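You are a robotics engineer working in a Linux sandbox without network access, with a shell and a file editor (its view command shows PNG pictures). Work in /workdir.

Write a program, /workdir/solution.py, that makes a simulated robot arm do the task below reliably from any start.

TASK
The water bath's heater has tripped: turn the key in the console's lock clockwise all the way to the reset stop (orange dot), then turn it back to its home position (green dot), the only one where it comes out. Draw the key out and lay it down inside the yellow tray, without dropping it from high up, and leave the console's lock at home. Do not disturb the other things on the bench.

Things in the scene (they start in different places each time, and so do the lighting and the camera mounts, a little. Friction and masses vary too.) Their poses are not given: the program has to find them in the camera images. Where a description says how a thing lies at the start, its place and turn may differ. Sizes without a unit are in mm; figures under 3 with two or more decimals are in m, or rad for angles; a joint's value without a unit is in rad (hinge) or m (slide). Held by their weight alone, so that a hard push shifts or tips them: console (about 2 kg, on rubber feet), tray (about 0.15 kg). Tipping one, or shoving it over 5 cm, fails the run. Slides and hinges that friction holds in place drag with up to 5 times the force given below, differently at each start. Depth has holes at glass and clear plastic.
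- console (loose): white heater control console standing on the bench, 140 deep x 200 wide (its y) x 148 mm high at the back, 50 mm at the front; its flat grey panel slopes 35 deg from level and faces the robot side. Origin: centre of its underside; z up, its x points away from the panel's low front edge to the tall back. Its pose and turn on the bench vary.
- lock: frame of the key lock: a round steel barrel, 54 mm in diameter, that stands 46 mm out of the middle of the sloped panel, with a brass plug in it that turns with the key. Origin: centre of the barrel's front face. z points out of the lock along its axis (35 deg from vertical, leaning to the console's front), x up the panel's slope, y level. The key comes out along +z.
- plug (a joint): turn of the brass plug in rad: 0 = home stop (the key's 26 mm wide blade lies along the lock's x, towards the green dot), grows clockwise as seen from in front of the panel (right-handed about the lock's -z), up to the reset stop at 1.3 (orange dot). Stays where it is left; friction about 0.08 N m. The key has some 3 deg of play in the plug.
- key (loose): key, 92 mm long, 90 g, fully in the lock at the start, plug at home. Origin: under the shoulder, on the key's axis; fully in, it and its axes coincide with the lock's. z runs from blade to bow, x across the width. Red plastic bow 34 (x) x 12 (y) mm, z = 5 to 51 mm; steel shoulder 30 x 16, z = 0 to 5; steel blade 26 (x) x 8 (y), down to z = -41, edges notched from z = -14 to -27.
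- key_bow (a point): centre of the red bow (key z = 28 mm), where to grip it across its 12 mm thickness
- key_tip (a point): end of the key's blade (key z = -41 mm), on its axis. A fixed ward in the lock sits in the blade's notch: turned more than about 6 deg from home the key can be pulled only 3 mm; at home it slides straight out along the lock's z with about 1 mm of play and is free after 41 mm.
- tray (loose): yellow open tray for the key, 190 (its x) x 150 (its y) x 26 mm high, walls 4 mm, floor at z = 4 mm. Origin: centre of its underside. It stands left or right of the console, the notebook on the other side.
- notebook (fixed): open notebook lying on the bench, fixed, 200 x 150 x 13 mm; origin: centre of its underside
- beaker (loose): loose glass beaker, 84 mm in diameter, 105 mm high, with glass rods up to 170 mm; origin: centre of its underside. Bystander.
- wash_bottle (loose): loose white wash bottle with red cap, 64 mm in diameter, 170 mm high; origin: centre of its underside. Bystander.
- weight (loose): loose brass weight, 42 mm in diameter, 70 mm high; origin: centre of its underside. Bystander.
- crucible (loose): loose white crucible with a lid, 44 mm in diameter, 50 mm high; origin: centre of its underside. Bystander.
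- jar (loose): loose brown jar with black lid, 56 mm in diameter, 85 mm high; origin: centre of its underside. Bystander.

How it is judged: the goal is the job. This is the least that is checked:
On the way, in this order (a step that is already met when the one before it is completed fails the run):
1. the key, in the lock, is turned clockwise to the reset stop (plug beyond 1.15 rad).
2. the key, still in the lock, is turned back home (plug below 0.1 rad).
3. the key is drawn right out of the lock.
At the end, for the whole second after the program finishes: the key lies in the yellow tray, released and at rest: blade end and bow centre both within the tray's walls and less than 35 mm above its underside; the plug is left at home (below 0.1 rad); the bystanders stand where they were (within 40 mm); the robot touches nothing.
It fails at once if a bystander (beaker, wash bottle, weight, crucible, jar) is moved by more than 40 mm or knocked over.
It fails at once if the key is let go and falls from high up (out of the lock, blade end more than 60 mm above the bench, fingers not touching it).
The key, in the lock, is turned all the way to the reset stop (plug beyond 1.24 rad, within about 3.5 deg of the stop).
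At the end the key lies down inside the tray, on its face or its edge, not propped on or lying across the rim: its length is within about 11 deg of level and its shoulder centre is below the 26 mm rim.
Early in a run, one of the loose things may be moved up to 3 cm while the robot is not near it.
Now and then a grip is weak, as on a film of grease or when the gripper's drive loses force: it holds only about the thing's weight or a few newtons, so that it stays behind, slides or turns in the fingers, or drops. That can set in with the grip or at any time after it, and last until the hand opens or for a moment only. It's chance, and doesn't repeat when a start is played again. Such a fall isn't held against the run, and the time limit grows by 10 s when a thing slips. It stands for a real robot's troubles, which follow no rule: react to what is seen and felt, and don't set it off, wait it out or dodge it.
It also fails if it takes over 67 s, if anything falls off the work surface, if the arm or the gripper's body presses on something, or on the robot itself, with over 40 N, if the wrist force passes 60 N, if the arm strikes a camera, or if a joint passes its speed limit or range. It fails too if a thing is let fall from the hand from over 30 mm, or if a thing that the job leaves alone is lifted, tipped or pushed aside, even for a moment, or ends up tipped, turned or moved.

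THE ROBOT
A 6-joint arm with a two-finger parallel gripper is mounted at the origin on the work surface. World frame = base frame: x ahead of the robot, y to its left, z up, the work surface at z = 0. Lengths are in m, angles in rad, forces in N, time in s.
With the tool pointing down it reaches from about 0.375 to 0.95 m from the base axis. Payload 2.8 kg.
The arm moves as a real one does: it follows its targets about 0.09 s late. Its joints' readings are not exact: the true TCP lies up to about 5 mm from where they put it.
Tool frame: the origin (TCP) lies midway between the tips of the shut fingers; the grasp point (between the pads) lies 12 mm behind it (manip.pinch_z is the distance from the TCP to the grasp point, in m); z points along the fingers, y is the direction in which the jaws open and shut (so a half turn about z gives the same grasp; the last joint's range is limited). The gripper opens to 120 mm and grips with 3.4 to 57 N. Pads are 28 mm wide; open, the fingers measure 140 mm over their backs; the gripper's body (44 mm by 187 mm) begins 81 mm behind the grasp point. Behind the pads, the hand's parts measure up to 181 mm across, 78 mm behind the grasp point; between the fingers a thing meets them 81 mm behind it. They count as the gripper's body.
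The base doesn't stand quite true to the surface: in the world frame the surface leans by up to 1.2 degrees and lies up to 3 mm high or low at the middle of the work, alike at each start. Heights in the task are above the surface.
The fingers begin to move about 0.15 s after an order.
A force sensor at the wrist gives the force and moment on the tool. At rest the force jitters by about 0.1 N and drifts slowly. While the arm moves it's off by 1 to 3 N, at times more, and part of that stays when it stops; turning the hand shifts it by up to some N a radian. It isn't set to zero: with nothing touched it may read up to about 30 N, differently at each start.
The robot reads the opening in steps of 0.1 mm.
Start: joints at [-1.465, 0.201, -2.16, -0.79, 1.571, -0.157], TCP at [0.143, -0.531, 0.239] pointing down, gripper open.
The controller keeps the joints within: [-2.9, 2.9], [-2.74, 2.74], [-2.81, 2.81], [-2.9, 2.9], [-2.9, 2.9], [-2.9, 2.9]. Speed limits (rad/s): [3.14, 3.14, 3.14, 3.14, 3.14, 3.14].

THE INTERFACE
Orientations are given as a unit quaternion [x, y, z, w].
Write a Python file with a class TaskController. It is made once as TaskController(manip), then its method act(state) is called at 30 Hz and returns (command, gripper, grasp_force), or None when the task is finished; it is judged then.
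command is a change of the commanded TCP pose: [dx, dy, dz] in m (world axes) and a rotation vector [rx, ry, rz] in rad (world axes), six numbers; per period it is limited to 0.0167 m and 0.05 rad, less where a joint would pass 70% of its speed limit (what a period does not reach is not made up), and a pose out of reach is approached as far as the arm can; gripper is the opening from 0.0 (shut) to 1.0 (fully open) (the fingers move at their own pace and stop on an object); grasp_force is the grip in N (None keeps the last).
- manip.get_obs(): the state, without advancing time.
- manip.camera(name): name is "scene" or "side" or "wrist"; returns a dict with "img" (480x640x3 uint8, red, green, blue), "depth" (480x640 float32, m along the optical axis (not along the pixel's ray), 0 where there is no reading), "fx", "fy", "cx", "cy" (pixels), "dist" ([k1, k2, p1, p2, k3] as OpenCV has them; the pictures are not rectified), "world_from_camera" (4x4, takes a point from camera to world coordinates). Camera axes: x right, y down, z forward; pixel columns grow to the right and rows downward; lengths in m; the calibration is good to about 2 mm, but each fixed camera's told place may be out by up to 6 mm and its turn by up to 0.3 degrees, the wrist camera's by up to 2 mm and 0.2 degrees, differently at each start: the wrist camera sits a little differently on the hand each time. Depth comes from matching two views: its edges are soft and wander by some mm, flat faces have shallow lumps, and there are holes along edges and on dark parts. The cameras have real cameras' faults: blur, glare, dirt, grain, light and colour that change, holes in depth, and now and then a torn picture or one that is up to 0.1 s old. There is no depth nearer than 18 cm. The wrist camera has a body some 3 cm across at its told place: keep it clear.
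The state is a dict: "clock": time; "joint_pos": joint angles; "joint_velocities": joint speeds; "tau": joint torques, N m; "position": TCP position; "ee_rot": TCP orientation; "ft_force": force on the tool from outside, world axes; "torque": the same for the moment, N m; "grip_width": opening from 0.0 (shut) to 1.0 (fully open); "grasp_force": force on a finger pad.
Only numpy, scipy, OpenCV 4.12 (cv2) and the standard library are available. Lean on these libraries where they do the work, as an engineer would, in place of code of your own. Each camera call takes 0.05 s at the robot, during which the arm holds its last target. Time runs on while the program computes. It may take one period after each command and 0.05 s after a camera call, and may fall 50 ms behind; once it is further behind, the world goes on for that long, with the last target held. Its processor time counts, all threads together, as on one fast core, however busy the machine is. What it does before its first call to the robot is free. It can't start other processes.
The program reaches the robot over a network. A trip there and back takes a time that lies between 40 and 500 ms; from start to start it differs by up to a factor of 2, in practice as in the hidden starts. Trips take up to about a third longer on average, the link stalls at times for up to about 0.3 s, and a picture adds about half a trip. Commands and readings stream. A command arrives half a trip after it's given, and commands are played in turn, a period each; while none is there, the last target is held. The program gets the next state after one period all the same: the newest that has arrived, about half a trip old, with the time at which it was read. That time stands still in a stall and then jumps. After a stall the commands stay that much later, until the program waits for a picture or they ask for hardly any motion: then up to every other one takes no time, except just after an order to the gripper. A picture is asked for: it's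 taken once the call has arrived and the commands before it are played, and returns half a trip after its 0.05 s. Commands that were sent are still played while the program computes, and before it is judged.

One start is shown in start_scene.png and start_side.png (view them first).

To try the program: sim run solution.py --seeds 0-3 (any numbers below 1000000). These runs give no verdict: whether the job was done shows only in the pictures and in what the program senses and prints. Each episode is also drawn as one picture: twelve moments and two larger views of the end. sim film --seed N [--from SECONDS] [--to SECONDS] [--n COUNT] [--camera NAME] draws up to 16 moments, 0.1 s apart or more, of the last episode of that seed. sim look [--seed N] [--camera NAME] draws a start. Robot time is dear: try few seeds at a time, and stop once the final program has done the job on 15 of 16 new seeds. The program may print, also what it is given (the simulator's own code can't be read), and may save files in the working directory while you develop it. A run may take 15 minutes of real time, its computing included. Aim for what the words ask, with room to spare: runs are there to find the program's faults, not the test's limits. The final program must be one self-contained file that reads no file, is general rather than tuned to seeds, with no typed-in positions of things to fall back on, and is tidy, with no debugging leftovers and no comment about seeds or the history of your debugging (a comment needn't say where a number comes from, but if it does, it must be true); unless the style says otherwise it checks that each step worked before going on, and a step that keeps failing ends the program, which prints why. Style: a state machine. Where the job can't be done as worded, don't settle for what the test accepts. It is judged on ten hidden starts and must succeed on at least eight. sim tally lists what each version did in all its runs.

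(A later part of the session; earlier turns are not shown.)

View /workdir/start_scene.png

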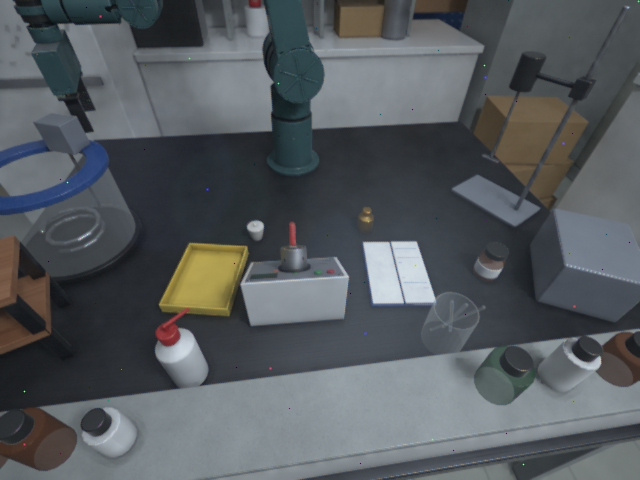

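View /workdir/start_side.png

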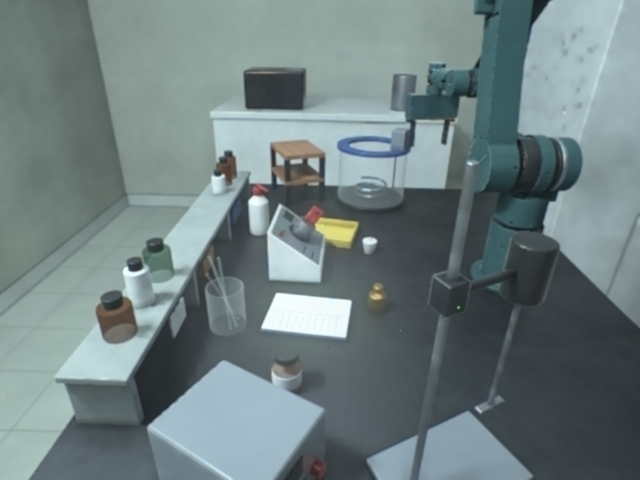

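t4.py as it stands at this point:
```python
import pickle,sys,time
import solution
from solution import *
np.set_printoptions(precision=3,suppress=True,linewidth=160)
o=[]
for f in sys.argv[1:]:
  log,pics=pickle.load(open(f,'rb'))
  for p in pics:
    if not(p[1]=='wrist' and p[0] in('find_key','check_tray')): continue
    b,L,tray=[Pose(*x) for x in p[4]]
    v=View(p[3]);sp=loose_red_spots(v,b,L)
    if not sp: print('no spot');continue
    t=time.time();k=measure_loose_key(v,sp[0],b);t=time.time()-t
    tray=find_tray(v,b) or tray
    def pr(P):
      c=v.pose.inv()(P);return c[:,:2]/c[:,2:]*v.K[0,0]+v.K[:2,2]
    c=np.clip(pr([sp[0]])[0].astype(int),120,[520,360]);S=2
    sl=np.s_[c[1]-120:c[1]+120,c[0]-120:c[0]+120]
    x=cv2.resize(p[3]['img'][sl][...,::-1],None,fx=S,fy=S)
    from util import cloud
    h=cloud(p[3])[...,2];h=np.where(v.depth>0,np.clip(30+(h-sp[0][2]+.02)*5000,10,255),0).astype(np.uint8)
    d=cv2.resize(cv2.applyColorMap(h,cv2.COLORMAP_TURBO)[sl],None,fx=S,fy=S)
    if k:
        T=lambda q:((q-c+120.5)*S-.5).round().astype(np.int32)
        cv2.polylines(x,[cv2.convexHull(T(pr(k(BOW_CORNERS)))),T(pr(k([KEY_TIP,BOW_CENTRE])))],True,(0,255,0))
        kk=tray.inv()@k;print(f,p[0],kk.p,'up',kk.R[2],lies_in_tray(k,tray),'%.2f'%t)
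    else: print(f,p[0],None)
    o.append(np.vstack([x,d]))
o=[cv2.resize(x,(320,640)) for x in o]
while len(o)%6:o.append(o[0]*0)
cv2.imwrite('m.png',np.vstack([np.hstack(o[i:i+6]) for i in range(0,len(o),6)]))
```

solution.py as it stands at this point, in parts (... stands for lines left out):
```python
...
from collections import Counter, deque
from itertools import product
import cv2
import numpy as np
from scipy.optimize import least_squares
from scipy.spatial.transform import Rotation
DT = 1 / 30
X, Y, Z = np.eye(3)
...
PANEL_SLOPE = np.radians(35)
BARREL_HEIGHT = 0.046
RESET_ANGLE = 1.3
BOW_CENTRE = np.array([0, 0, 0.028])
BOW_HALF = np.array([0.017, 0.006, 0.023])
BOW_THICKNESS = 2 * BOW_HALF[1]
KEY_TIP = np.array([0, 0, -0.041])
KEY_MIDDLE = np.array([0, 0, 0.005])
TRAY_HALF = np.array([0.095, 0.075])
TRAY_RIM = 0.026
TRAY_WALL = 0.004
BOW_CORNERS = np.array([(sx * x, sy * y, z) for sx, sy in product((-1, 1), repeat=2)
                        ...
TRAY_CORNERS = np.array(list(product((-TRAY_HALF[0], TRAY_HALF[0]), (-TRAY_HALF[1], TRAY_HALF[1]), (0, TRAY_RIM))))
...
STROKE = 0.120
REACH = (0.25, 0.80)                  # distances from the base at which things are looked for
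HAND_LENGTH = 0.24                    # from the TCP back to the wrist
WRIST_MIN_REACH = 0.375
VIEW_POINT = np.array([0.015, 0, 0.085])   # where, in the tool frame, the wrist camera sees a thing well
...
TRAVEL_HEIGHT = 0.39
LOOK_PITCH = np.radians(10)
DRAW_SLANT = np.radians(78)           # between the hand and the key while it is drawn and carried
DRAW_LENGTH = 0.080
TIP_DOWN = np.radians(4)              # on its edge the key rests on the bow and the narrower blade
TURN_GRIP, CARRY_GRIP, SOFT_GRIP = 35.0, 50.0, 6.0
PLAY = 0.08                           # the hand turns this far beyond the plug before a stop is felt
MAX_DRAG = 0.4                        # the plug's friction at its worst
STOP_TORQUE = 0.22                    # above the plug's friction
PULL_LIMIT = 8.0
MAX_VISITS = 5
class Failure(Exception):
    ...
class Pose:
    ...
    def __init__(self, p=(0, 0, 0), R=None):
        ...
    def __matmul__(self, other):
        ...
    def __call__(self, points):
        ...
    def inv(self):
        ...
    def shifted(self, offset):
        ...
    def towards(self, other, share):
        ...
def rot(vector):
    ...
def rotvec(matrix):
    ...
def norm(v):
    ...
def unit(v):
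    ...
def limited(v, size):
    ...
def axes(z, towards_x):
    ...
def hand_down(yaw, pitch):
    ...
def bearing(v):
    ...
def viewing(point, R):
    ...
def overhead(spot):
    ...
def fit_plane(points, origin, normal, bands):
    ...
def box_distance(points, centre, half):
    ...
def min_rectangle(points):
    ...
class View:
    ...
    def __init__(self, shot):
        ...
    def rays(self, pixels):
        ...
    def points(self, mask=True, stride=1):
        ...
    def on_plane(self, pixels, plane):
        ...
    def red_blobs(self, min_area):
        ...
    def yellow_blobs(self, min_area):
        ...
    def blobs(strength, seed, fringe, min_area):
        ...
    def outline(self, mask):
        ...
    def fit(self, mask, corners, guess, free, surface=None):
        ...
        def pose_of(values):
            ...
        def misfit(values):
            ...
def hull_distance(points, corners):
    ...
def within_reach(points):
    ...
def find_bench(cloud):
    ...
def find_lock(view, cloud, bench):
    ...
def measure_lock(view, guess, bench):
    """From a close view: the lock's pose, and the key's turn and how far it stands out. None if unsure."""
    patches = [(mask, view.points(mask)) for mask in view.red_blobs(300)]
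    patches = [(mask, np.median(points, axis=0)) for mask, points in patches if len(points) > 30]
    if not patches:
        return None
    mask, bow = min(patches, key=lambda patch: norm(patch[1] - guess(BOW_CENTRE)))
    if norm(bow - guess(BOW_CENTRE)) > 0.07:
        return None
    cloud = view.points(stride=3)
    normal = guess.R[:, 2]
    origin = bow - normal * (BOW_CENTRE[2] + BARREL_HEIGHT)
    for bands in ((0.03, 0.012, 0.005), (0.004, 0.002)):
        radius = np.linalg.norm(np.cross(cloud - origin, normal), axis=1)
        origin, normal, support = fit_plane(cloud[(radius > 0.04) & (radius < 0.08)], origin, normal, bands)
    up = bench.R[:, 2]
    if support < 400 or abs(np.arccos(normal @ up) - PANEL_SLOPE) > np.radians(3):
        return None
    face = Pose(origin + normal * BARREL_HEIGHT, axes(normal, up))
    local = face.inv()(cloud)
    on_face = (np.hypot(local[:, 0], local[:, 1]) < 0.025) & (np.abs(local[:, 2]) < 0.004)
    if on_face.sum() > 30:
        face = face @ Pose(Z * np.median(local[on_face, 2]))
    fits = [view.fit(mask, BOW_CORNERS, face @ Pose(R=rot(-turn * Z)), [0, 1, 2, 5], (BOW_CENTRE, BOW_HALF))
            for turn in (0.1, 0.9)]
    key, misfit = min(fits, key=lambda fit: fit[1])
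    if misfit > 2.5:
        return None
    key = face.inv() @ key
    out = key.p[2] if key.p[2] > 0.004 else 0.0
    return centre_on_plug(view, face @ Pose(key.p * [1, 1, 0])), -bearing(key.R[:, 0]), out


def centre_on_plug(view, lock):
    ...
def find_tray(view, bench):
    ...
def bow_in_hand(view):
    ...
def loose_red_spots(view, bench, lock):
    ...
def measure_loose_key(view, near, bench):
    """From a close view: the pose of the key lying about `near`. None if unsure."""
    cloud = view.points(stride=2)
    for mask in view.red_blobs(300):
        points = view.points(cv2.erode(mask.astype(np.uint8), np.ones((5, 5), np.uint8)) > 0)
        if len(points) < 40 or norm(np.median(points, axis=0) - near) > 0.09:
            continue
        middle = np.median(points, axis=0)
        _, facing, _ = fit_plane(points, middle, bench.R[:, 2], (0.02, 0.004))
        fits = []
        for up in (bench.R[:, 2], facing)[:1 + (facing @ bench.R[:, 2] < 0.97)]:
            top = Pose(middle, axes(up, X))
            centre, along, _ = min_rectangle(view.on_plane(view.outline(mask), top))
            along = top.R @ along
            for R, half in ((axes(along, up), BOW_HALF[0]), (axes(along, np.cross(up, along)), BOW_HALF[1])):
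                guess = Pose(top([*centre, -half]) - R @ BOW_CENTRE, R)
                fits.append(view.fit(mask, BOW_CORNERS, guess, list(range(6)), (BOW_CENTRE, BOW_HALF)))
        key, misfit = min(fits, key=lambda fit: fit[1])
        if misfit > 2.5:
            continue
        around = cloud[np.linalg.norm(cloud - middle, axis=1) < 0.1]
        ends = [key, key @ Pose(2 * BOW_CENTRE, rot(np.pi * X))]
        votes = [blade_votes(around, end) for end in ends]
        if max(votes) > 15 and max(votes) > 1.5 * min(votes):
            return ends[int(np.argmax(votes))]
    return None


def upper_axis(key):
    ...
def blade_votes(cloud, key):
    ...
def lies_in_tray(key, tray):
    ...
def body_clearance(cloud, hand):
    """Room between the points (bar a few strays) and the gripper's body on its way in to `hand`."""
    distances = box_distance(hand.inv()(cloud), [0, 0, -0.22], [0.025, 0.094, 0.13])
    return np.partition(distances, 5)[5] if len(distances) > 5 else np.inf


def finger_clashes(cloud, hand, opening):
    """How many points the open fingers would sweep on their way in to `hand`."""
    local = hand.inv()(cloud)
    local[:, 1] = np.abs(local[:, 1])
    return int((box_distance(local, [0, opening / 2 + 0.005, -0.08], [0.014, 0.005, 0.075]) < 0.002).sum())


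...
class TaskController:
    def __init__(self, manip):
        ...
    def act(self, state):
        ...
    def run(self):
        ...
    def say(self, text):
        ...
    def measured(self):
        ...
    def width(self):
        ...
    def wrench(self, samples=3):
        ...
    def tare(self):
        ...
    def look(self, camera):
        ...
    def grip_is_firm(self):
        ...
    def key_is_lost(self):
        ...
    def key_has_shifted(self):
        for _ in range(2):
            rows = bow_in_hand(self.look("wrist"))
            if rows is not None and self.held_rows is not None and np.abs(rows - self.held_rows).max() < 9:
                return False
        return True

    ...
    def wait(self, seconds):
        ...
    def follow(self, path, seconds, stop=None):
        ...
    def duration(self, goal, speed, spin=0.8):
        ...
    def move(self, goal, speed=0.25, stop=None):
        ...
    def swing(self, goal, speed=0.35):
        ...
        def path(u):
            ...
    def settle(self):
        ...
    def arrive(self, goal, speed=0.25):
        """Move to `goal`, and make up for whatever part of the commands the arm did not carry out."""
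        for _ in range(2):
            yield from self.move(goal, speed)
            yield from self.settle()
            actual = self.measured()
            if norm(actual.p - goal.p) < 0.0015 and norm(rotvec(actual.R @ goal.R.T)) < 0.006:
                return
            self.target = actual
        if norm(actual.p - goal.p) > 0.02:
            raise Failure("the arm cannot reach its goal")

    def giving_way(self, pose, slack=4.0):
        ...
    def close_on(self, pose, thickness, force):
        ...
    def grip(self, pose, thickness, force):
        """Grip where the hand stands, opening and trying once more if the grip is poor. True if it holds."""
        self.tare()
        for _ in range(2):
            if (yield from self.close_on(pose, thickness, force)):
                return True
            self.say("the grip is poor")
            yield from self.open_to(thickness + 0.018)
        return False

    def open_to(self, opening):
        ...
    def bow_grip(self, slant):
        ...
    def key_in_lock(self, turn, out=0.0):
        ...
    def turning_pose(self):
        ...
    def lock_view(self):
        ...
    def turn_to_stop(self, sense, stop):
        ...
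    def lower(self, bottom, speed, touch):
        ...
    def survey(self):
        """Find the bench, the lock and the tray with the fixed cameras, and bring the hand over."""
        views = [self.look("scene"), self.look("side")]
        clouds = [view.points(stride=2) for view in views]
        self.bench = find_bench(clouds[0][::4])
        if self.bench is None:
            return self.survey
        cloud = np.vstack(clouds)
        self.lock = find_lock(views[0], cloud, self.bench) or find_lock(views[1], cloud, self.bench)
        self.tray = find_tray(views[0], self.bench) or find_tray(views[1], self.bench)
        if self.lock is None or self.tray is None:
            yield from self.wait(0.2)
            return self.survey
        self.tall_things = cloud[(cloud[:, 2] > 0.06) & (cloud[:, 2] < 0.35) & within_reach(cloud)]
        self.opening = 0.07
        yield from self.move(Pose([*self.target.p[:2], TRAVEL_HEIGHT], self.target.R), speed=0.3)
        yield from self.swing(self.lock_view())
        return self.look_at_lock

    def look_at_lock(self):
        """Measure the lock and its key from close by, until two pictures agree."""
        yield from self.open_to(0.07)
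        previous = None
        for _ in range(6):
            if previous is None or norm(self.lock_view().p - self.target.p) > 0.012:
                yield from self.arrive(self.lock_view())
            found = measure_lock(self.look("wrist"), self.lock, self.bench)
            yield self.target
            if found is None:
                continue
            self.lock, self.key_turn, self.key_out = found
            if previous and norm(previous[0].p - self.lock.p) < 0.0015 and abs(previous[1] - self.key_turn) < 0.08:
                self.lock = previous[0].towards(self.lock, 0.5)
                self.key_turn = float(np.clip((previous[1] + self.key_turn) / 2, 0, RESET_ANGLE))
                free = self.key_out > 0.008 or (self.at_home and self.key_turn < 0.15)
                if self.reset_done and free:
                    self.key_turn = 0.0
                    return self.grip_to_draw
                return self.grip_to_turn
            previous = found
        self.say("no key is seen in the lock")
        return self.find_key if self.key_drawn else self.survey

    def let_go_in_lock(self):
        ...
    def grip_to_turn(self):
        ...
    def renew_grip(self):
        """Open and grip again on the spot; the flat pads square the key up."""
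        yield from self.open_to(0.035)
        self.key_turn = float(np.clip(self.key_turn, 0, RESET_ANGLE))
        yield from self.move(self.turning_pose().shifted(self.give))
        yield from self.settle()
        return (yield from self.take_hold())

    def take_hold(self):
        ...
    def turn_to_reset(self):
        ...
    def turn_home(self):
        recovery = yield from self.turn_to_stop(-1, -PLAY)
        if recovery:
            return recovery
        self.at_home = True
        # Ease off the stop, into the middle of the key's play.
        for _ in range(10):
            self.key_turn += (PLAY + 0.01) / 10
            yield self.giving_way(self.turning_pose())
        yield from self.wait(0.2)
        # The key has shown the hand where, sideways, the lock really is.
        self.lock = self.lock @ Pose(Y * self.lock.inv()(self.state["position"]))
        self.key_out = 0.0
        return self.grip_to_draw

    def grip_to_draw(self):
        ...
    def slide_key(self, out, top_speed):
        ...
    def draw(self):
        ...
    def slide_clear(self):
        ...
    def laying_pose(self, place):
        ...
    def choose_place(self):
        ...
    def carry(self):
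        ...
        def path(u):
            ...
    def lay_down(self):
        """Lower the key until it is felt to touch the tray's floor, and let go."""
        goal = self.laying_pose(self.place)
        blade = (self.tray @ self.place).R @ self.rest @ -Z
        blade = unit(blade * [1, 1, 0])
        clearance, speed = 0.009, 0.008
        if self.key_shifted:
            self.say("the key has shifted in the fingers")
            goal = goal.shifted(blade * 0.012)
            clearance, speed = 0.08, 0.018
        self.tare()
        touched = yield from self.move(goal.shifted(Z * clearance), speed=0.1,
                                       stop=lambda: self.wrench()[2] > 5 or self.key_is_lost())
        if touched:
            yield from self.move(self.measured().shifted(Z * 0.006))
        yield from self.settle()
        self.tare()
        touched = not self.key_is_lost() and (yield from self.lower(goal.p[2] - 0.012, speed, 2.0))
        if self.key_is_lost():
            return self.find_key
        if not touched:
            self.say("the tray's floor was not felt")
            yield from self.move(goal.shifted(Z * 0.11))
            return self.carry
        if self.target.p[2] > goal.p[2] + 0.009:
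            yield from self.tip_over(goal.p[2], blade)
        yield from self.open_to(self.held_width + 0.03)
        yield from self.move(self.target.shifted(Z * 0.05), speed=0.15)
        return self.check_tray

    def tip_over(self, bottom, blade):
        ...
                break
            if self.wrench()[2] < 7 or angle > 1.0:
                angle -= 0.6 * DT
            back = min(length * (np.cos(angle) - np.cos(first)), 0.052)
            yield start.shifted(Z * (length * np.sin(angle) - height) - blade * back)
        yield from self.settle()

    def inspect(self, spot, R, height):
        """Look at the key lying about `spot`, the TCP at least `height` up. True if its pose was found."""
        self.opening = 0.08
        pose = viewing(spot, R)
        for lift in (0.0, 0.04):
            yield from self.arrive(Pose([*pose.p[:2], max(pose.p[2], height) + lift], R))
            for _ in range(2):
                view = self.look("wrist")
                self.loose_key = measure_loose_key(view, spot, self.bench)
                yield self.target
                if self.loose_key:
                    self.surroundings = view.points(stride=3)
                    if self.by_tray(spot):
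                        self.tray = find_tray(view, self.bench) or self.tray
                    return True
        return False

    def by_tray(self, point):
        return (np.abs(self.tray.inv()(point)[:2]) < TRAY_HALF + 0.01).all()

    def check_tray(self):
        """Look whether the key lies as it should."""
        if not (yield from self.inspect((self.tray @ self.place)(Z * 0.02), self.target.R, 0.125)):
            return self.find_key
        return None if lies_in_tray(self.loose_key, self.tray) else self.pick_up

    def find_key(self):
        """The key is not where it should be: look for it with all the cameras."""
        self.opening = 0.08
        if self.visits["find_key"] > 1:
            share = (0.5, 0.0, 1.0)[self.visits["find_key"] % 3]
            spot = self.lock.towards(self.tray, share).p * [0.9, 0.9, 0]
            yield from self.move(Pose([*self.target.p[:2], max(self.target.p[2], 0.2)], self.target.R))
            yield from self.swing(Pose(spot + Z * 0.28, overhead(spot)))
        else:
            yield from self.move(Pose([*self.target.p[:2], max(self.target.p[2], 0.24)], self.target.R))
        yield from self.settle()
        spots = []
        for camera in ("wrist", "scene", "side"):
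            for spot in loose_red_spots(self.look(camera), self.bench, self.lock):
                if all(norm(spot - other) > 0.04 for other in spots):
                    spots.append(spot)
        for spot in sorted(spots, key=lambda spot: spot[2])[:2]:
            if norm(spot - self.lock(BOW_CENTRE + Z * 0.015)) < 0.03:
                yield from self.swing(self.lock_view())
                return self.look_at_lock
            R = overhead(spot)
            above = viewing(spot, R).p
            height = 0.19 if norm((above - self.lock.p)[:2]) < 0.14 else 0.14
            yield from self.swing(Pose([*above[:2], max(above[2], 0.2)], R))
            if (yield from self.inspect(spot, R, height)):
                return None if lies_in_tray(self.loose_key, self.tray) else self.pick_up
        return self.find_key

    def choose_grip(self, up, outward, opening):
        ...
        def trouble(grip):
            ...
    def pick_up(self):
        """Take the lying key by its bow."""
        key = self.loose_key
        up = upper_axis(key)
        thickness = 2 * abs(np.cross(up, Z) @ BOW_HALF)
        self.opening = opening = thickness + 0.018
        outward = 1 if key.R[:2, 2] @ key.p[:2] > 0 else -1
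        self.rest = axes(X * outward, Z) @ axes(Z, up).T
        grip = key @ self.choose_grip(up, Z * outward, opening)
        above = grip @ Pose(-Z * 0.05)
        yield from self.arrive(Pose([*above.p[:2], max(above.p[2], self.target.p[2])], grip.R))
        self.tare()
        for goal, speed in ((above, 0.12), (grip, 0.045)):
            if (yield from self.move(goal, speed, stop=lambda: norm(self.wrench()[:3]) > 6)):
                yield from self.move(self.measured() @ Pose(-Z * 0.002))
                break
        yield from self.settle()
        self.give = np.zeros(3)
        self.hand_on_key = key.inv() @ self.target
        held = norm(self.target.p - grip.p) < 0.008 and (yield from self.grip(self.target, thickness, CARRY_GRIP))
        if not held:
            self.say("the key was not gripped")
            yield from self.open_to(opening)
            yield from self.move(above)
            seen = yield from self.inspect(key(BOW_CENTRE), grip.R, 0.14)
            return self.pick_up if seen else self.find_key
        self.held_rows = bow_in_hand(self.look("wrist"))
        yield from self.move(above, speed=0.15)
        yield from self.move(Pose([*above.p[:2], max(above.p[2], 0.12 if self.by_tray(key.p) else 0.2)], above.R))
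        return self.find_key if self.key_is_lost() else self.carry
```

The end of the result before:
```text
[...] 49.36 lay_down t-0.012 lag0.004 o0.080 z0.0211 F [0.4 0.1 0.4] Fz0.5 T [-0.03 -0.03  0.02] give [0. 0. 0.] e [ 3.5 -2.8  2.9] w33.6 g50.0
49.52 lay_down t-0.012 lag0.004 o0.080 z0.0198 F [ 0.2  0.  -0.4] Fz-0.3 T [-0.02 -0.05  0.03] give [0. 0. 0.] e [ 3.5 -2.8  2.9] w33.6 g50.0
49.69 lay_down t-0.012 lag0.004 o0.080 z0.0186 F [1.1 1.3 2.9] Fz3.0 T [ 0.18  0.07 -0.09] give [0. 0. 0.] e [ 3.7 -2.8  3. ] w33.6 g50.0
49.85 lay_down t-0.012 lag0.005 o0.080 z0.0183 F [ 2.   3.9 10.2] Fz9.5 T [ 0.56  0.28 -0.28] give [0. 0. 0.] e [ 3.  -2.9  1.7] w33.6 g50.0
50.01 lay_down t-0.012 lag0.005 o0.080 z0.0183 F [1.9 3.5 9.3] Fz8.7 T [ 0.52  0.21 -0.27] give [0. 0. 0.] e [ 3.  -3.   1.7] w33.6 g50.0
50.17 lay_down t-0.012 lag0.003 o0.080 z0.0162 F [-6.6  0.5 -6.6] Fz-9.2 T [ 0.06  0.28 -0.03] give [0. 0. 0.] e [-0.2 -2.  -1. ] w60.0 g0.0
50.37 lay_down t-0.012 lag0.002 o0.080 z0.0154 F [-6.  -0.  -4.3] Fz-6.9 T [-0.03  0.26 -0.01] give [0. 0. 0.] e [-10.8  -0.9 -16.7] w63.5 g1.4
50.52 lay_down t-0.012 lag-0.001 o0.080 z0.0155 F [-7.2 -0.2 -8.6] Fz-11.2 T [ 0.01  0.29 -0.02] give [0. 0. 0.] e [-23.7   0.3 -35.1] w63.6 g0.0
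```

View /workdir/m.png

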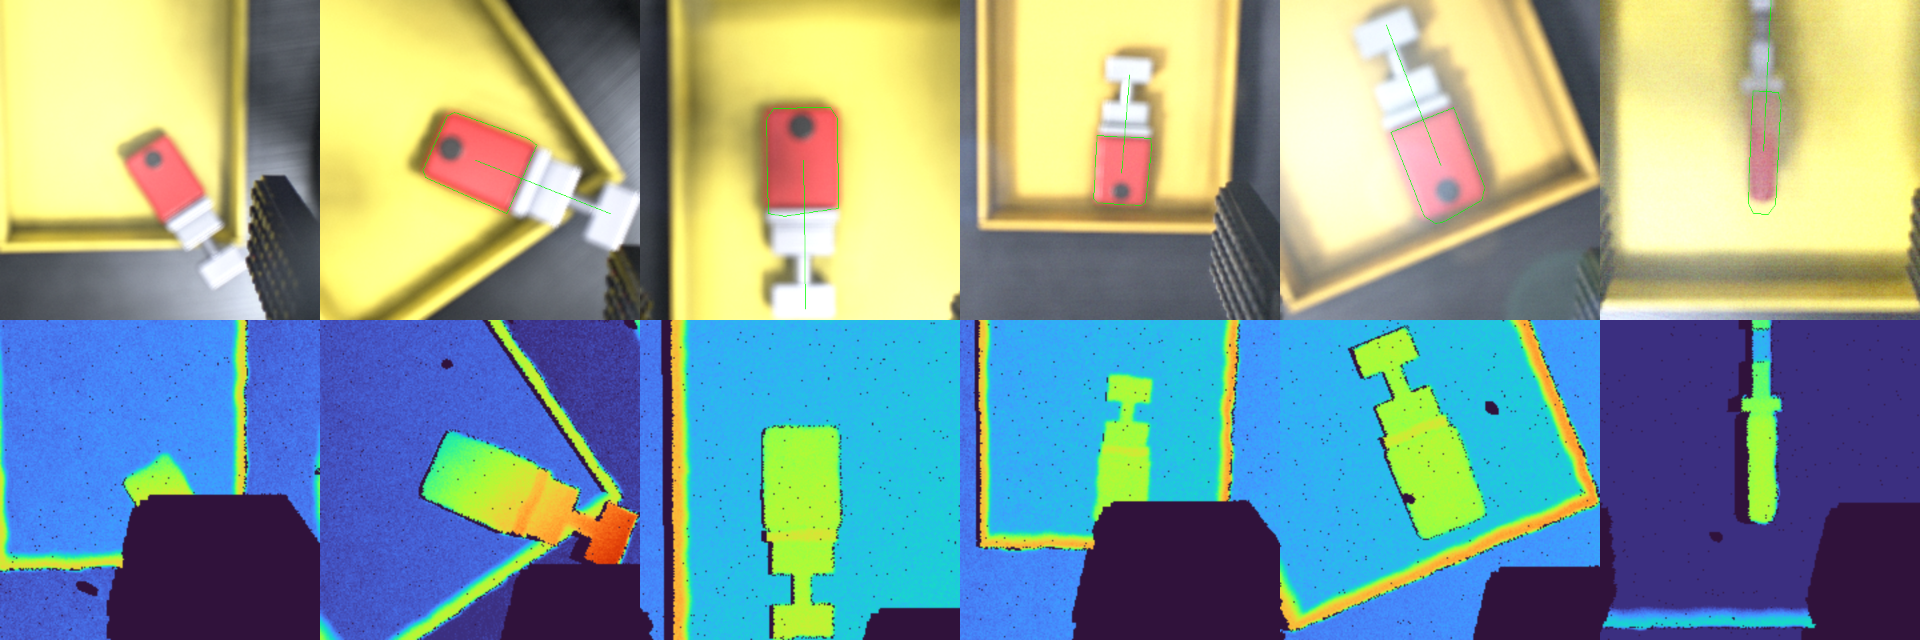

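```bash
cd /workdir; python3 - <<'E'
s=open('solution.py').read()
def rep(a,b):
    global s
    assert s.count(a)==1,a
    s=s.replace(a,b)
def between(a,b,new):
    global s
    i=s.index(a);j=s.index(b,i) if b else len(s)
    s=s[:i]+new+s[j:]
between("        _, facing, _ = fit_plane","        if misfit > 2.5:\n            continue",'''        _, facing, _ = fit_plane(points, middle, bench.R[:, 2], (0.03, 0.004, 0.002))
        fits = []
        # On its face the bow's tilt is that of the red plane; on its edge it can only tilt lengthwise.
        for on_face, up in ((True, facing), (False, bench.R[:, 2])):
            top = Pose(middle, axes(up, X))
            centre, along, _ = min_rectangle(view.on_plane(view.outline(mask), top))
            along = top.R @ along
            R = axes(along, np.cross(up, along) if on_face else up)
            guess = Pose(top([*centre, -BOW_HALF[1 if on_face else 0]]) - R @ BOW_CENTRE, R)
            free = [0, 1, 2, 4] if on_face else [0, 1, 2, 3, 4]
            fits.append(view.fit(mask, BOW_CORNERS, guess, free, (BOW_CENTRE, BOW_HALF)))
        key, misfit = min(fits, key=lambda fit: fit[1])
''')
rep("700 * box","1200 * box")
rep('''    distances = box_distance(hand.inv()(cloud), [0, 0, -0.22], [0.025, 0.094, 0.13])
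''','''    local = hand.inv()(cloud)
    distances = np.minimum(box_distance(local, [0, 0, -0.22], [0.025, 0.094, 0.13]),
                           box_distance(local, [0.083, 0, -0.245], [0.02, 0.02, 0.105]))
''')
rep("and the gripper's body on its way in","and the gripper's body and camera on their way in")
between("        if touched:\n            yield from self.move(self.measured()","        self.tare()\n        touched = not",'''        yield from self.settle()
        for _ in range(4):
            if self.wrench()[2] < 4:
                break
            yield from self.move(self.target.shifted(Z * 0.008))
            yield from self.settle()
''')
rep('''        touched = yield from self.move(goal.shifted(Z * clearance), speed=0.1,
                                       stop=lambda: self.wrench()[2] > 5 or self.key_is_lost())''','''        yield from self.move(goal.shifted(Z * clearance), 0.1, lambda: self.wrench()[2] > 5 or self.key_is_lost())''')
rep("clearance, speed = 0.009, 0.008","clearance, speed = 0.010, 0.009")
between("    def inspect(","            for _ in range(2):\n                view",'''    def view_of(self, spot):
        """A pose from which the wrist camera sees `spot` well, with the hand clear of tall things."""
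        near = self.tall_things[np.linalg.norm((self.tall_things - spot)[:, :2], axis=1) < 0.3]
        poses = []
        for side, yaw in product((0, 0.04, -0.04), (0, 0.6, -0.6, 1.2, -1.2)):
            pose = viewing(spot, rot(yaw * Z) @ overhead(spot)) @ Pose(Y * side)
            height = 0.19 if norm((pose.p - self.lock.p)[:2]) < 0.16 else 0.14
            poses.append(Pose([*pose.p[:2], max(pose.p[2], height)], pose.R))
        return max(poses, key=lambda pose: min(body_clearance(near, pose), 0.04))

    def rise(self, height):
        if self.target.p[2] < height - 0.005:
            yield from self.move(Pose([*self.target.p[:2], height], self.target.R))

    def inspect(self, spot, pose):
        """Look from `pose`, then from higher up, at the key lying about `spot`. True if its pose was found."""
        self.opening = 0.09
        for lift in (0.0, 0.04):
            yield from self.arrive(pose.shifted(Z * lift))
''')
rep('''        if not (yield from self.inspect((self.tray @ self.place)(Z * 0.02), self.target.R, 0.125)):''','''        over = Pose([*self.target.p[:2], self.tray.p[2] + 0.125], self.target.R)
        if not (yield from self.inspect(self.tray.p, over)):''')
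rep("or norm(np.median(points, axis=0) - near) > 0.09","or norm(np.median(points, axis=0) - near) > 0.12")
between("        self.opening = 0.08\n        if self.visits","        yield from self.settle()\n        spots",'''        self.opening = 0.09
        yield from self.rise(0.22)
        if self.visits["find_key"] > 1:
            share = (0.5, 0.0, 0.8)[self.visits["find_key"] % 3]
            spot = self.lock.towards(self.tray, share).p * [0.9, 0.9, 0]
            yield from self.swing(Pose(spot + Z * 0.28, overhead(spot)))
''')
between("            R = overhead(spot)\n            above","                return None if lies",'''            pose = self.view_of(spot)
            yield from self.rise(0.22)
            yield from self.swing(Pose([*pose.p[:2], max(pose.p[2], 0.2)], pose.R))
            if (yield from self.inspect(spot, pose)):
''')
rep("            if norm(spot - self.lock(BOW_CENTRE + Z * 0.015)) < 0.03:\n","            if norm(spot - self.lock(BOW_CENTRE + Z * 0.015)) < 0.03:\n                yield from self.rise(0.22)\n")
rep("max(above.p[2], self.target.p[2])], grip.R))","max(above.p[2], 0.19)], grip.R))")
rep('''            seen = yield from self.inspect(key(BOW_CENTRE), grip.R, 0.14)
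''','''            yield from self.rise(0.19)
            seen = yield from self.inspect(key.p, self.view_of(key(BOW_CENTRE)))
''')
rep("        yield from self.move(Pose([*above.p[:2], max(above.p[2], 0.12 if self.by_tray(key.p) else 0.2)], above.R))\n","        yield from self.rise(0.2)\n")
rep("        yield from self.move(Pose([*self.target.p[:2], TRAVEL_HEIGHT], self.target.R), speed=0.3)\n","        yield from self.rise(TRAVEL_HEIGHT)\n")
open('solution.py','w').write(s)
E
python3 t4.py data/run_90bd05.pkl data/run_5f00bb.pkl data/run_5750a0.pkl data/run_ee9374.pkl data/run_19578a.pkl data/run_2147708.pkl data/run_2148285.pkl
cat > t5.py <<'E'
import pickle,sys
from solution import *
o=[]
for f in sys.argv[1:]:
  log,pics=pickle.load(open(f,'rb'))
  for st in('look_at_lock','grip_to_draw','draw','carry','check_tray'):
    p=[p for p in pics if p[0]==st and p[1]=='wrist'][0]
    v=View(p[3]);x=p[3]['img'][...,::-1].copy()
    for m in v.red_blobs(300): cv2.drawContours(x,cv2.findContours(m.astype(np.uint8),cv2.RETR_LIST,cv2.CHAIN_APPROX_NONE)[0],-1,(0,255,0),1)
    o.append(x[110:420,230:400]);print(st,bow_in_hand(v),end=' ')
    if st=='look_at_lock': r=measure_lock(v,Pose(*p[4][1]),Pose(*p[4][0]));print(r[0].p.round(4),np.round(r[1:],3),end=' ')
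  print()
while len(o)%10:o.append(o[0]*0)
cv2.imwrite('m.png',np.vstack([np.hstack(o[i:i+10]) for i in range(0,len(o),10)]))
E
python3 t5.py data/run_90bd05.pkl data/run_5750a0.pkl data/run_ee9374.pkl data/run_19578a.pkl data/run_2147708.pkl data/run_2148285.pkl
```

View /workdir/m.png

```text
data/run_90bd05.pkl find_key [-0.0315 -0.0135  0.0101] up [ 0.1304 -0.952   0.2771] False 0.03
data/run_90bd05.pkl find_key [-0.0733 -0.0403  0.0247] up [ 0.1401  0.952  -0.2721] False 0.03
data/run_90bd05.pkl check_tray [-0.009  0.02   0.012] up [-0.0075 -0.9987 -0.0507] True 0.03
data/run_5f00bb.pkl find_key [-0.0351 -0.0121  0.0117] up [ 0.0024  0.9996 -0.0295] True 0.04
data/run_5f00bb.pkl find_key [-0.0333 -0.011   0.0118] up [-0.0002  0.999  -0.0443] True 0.03
data/run_5750a0.pkl check_tray [ 0.001  -0.004   0.0206] up [ 0.9998 -0.0009  0.0174] True 0.03
data/run_ee9374.pkl check_tray [0.0045 0.001  0.0206] up [ 0.9999 -0.0001  0.0119] True 0.03
data/run_19578a.pkl check_tray [0.0054 0.0019 0.0204] up [1.     0.     0.0054] True 0.03
data/run_2147708.pkl check_tray [0.004  0.0022 0.0206] up [1.     0.     0.0017] True 0.03
data/run_2148285.pkl check_tray [ 0.0076 -0.0001  0.0212] up [ 0.9998  0.0001 -0.0193] True 0.04
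look_at_lock [173 270] [0.5379 0.0539 0.1364] [-0.006  0.   ] grip_to_draw [263 397] draw [262 397] carry None check_tray None 
look_at_lock [225 273] 
Traceback (most recent call last):
  File "/workdir/t5.py", line 11, in <module>
    if st=='look_at_lock': r=measure_lock(v,Pose(*p[4][1]),Pose(*p[4][0]));print(r[0].p.round(4),np.round(r[1:],3),end=' ')
                                                                                 ~^^^
TypeError: 'NoneType' object is not subscriptable
```

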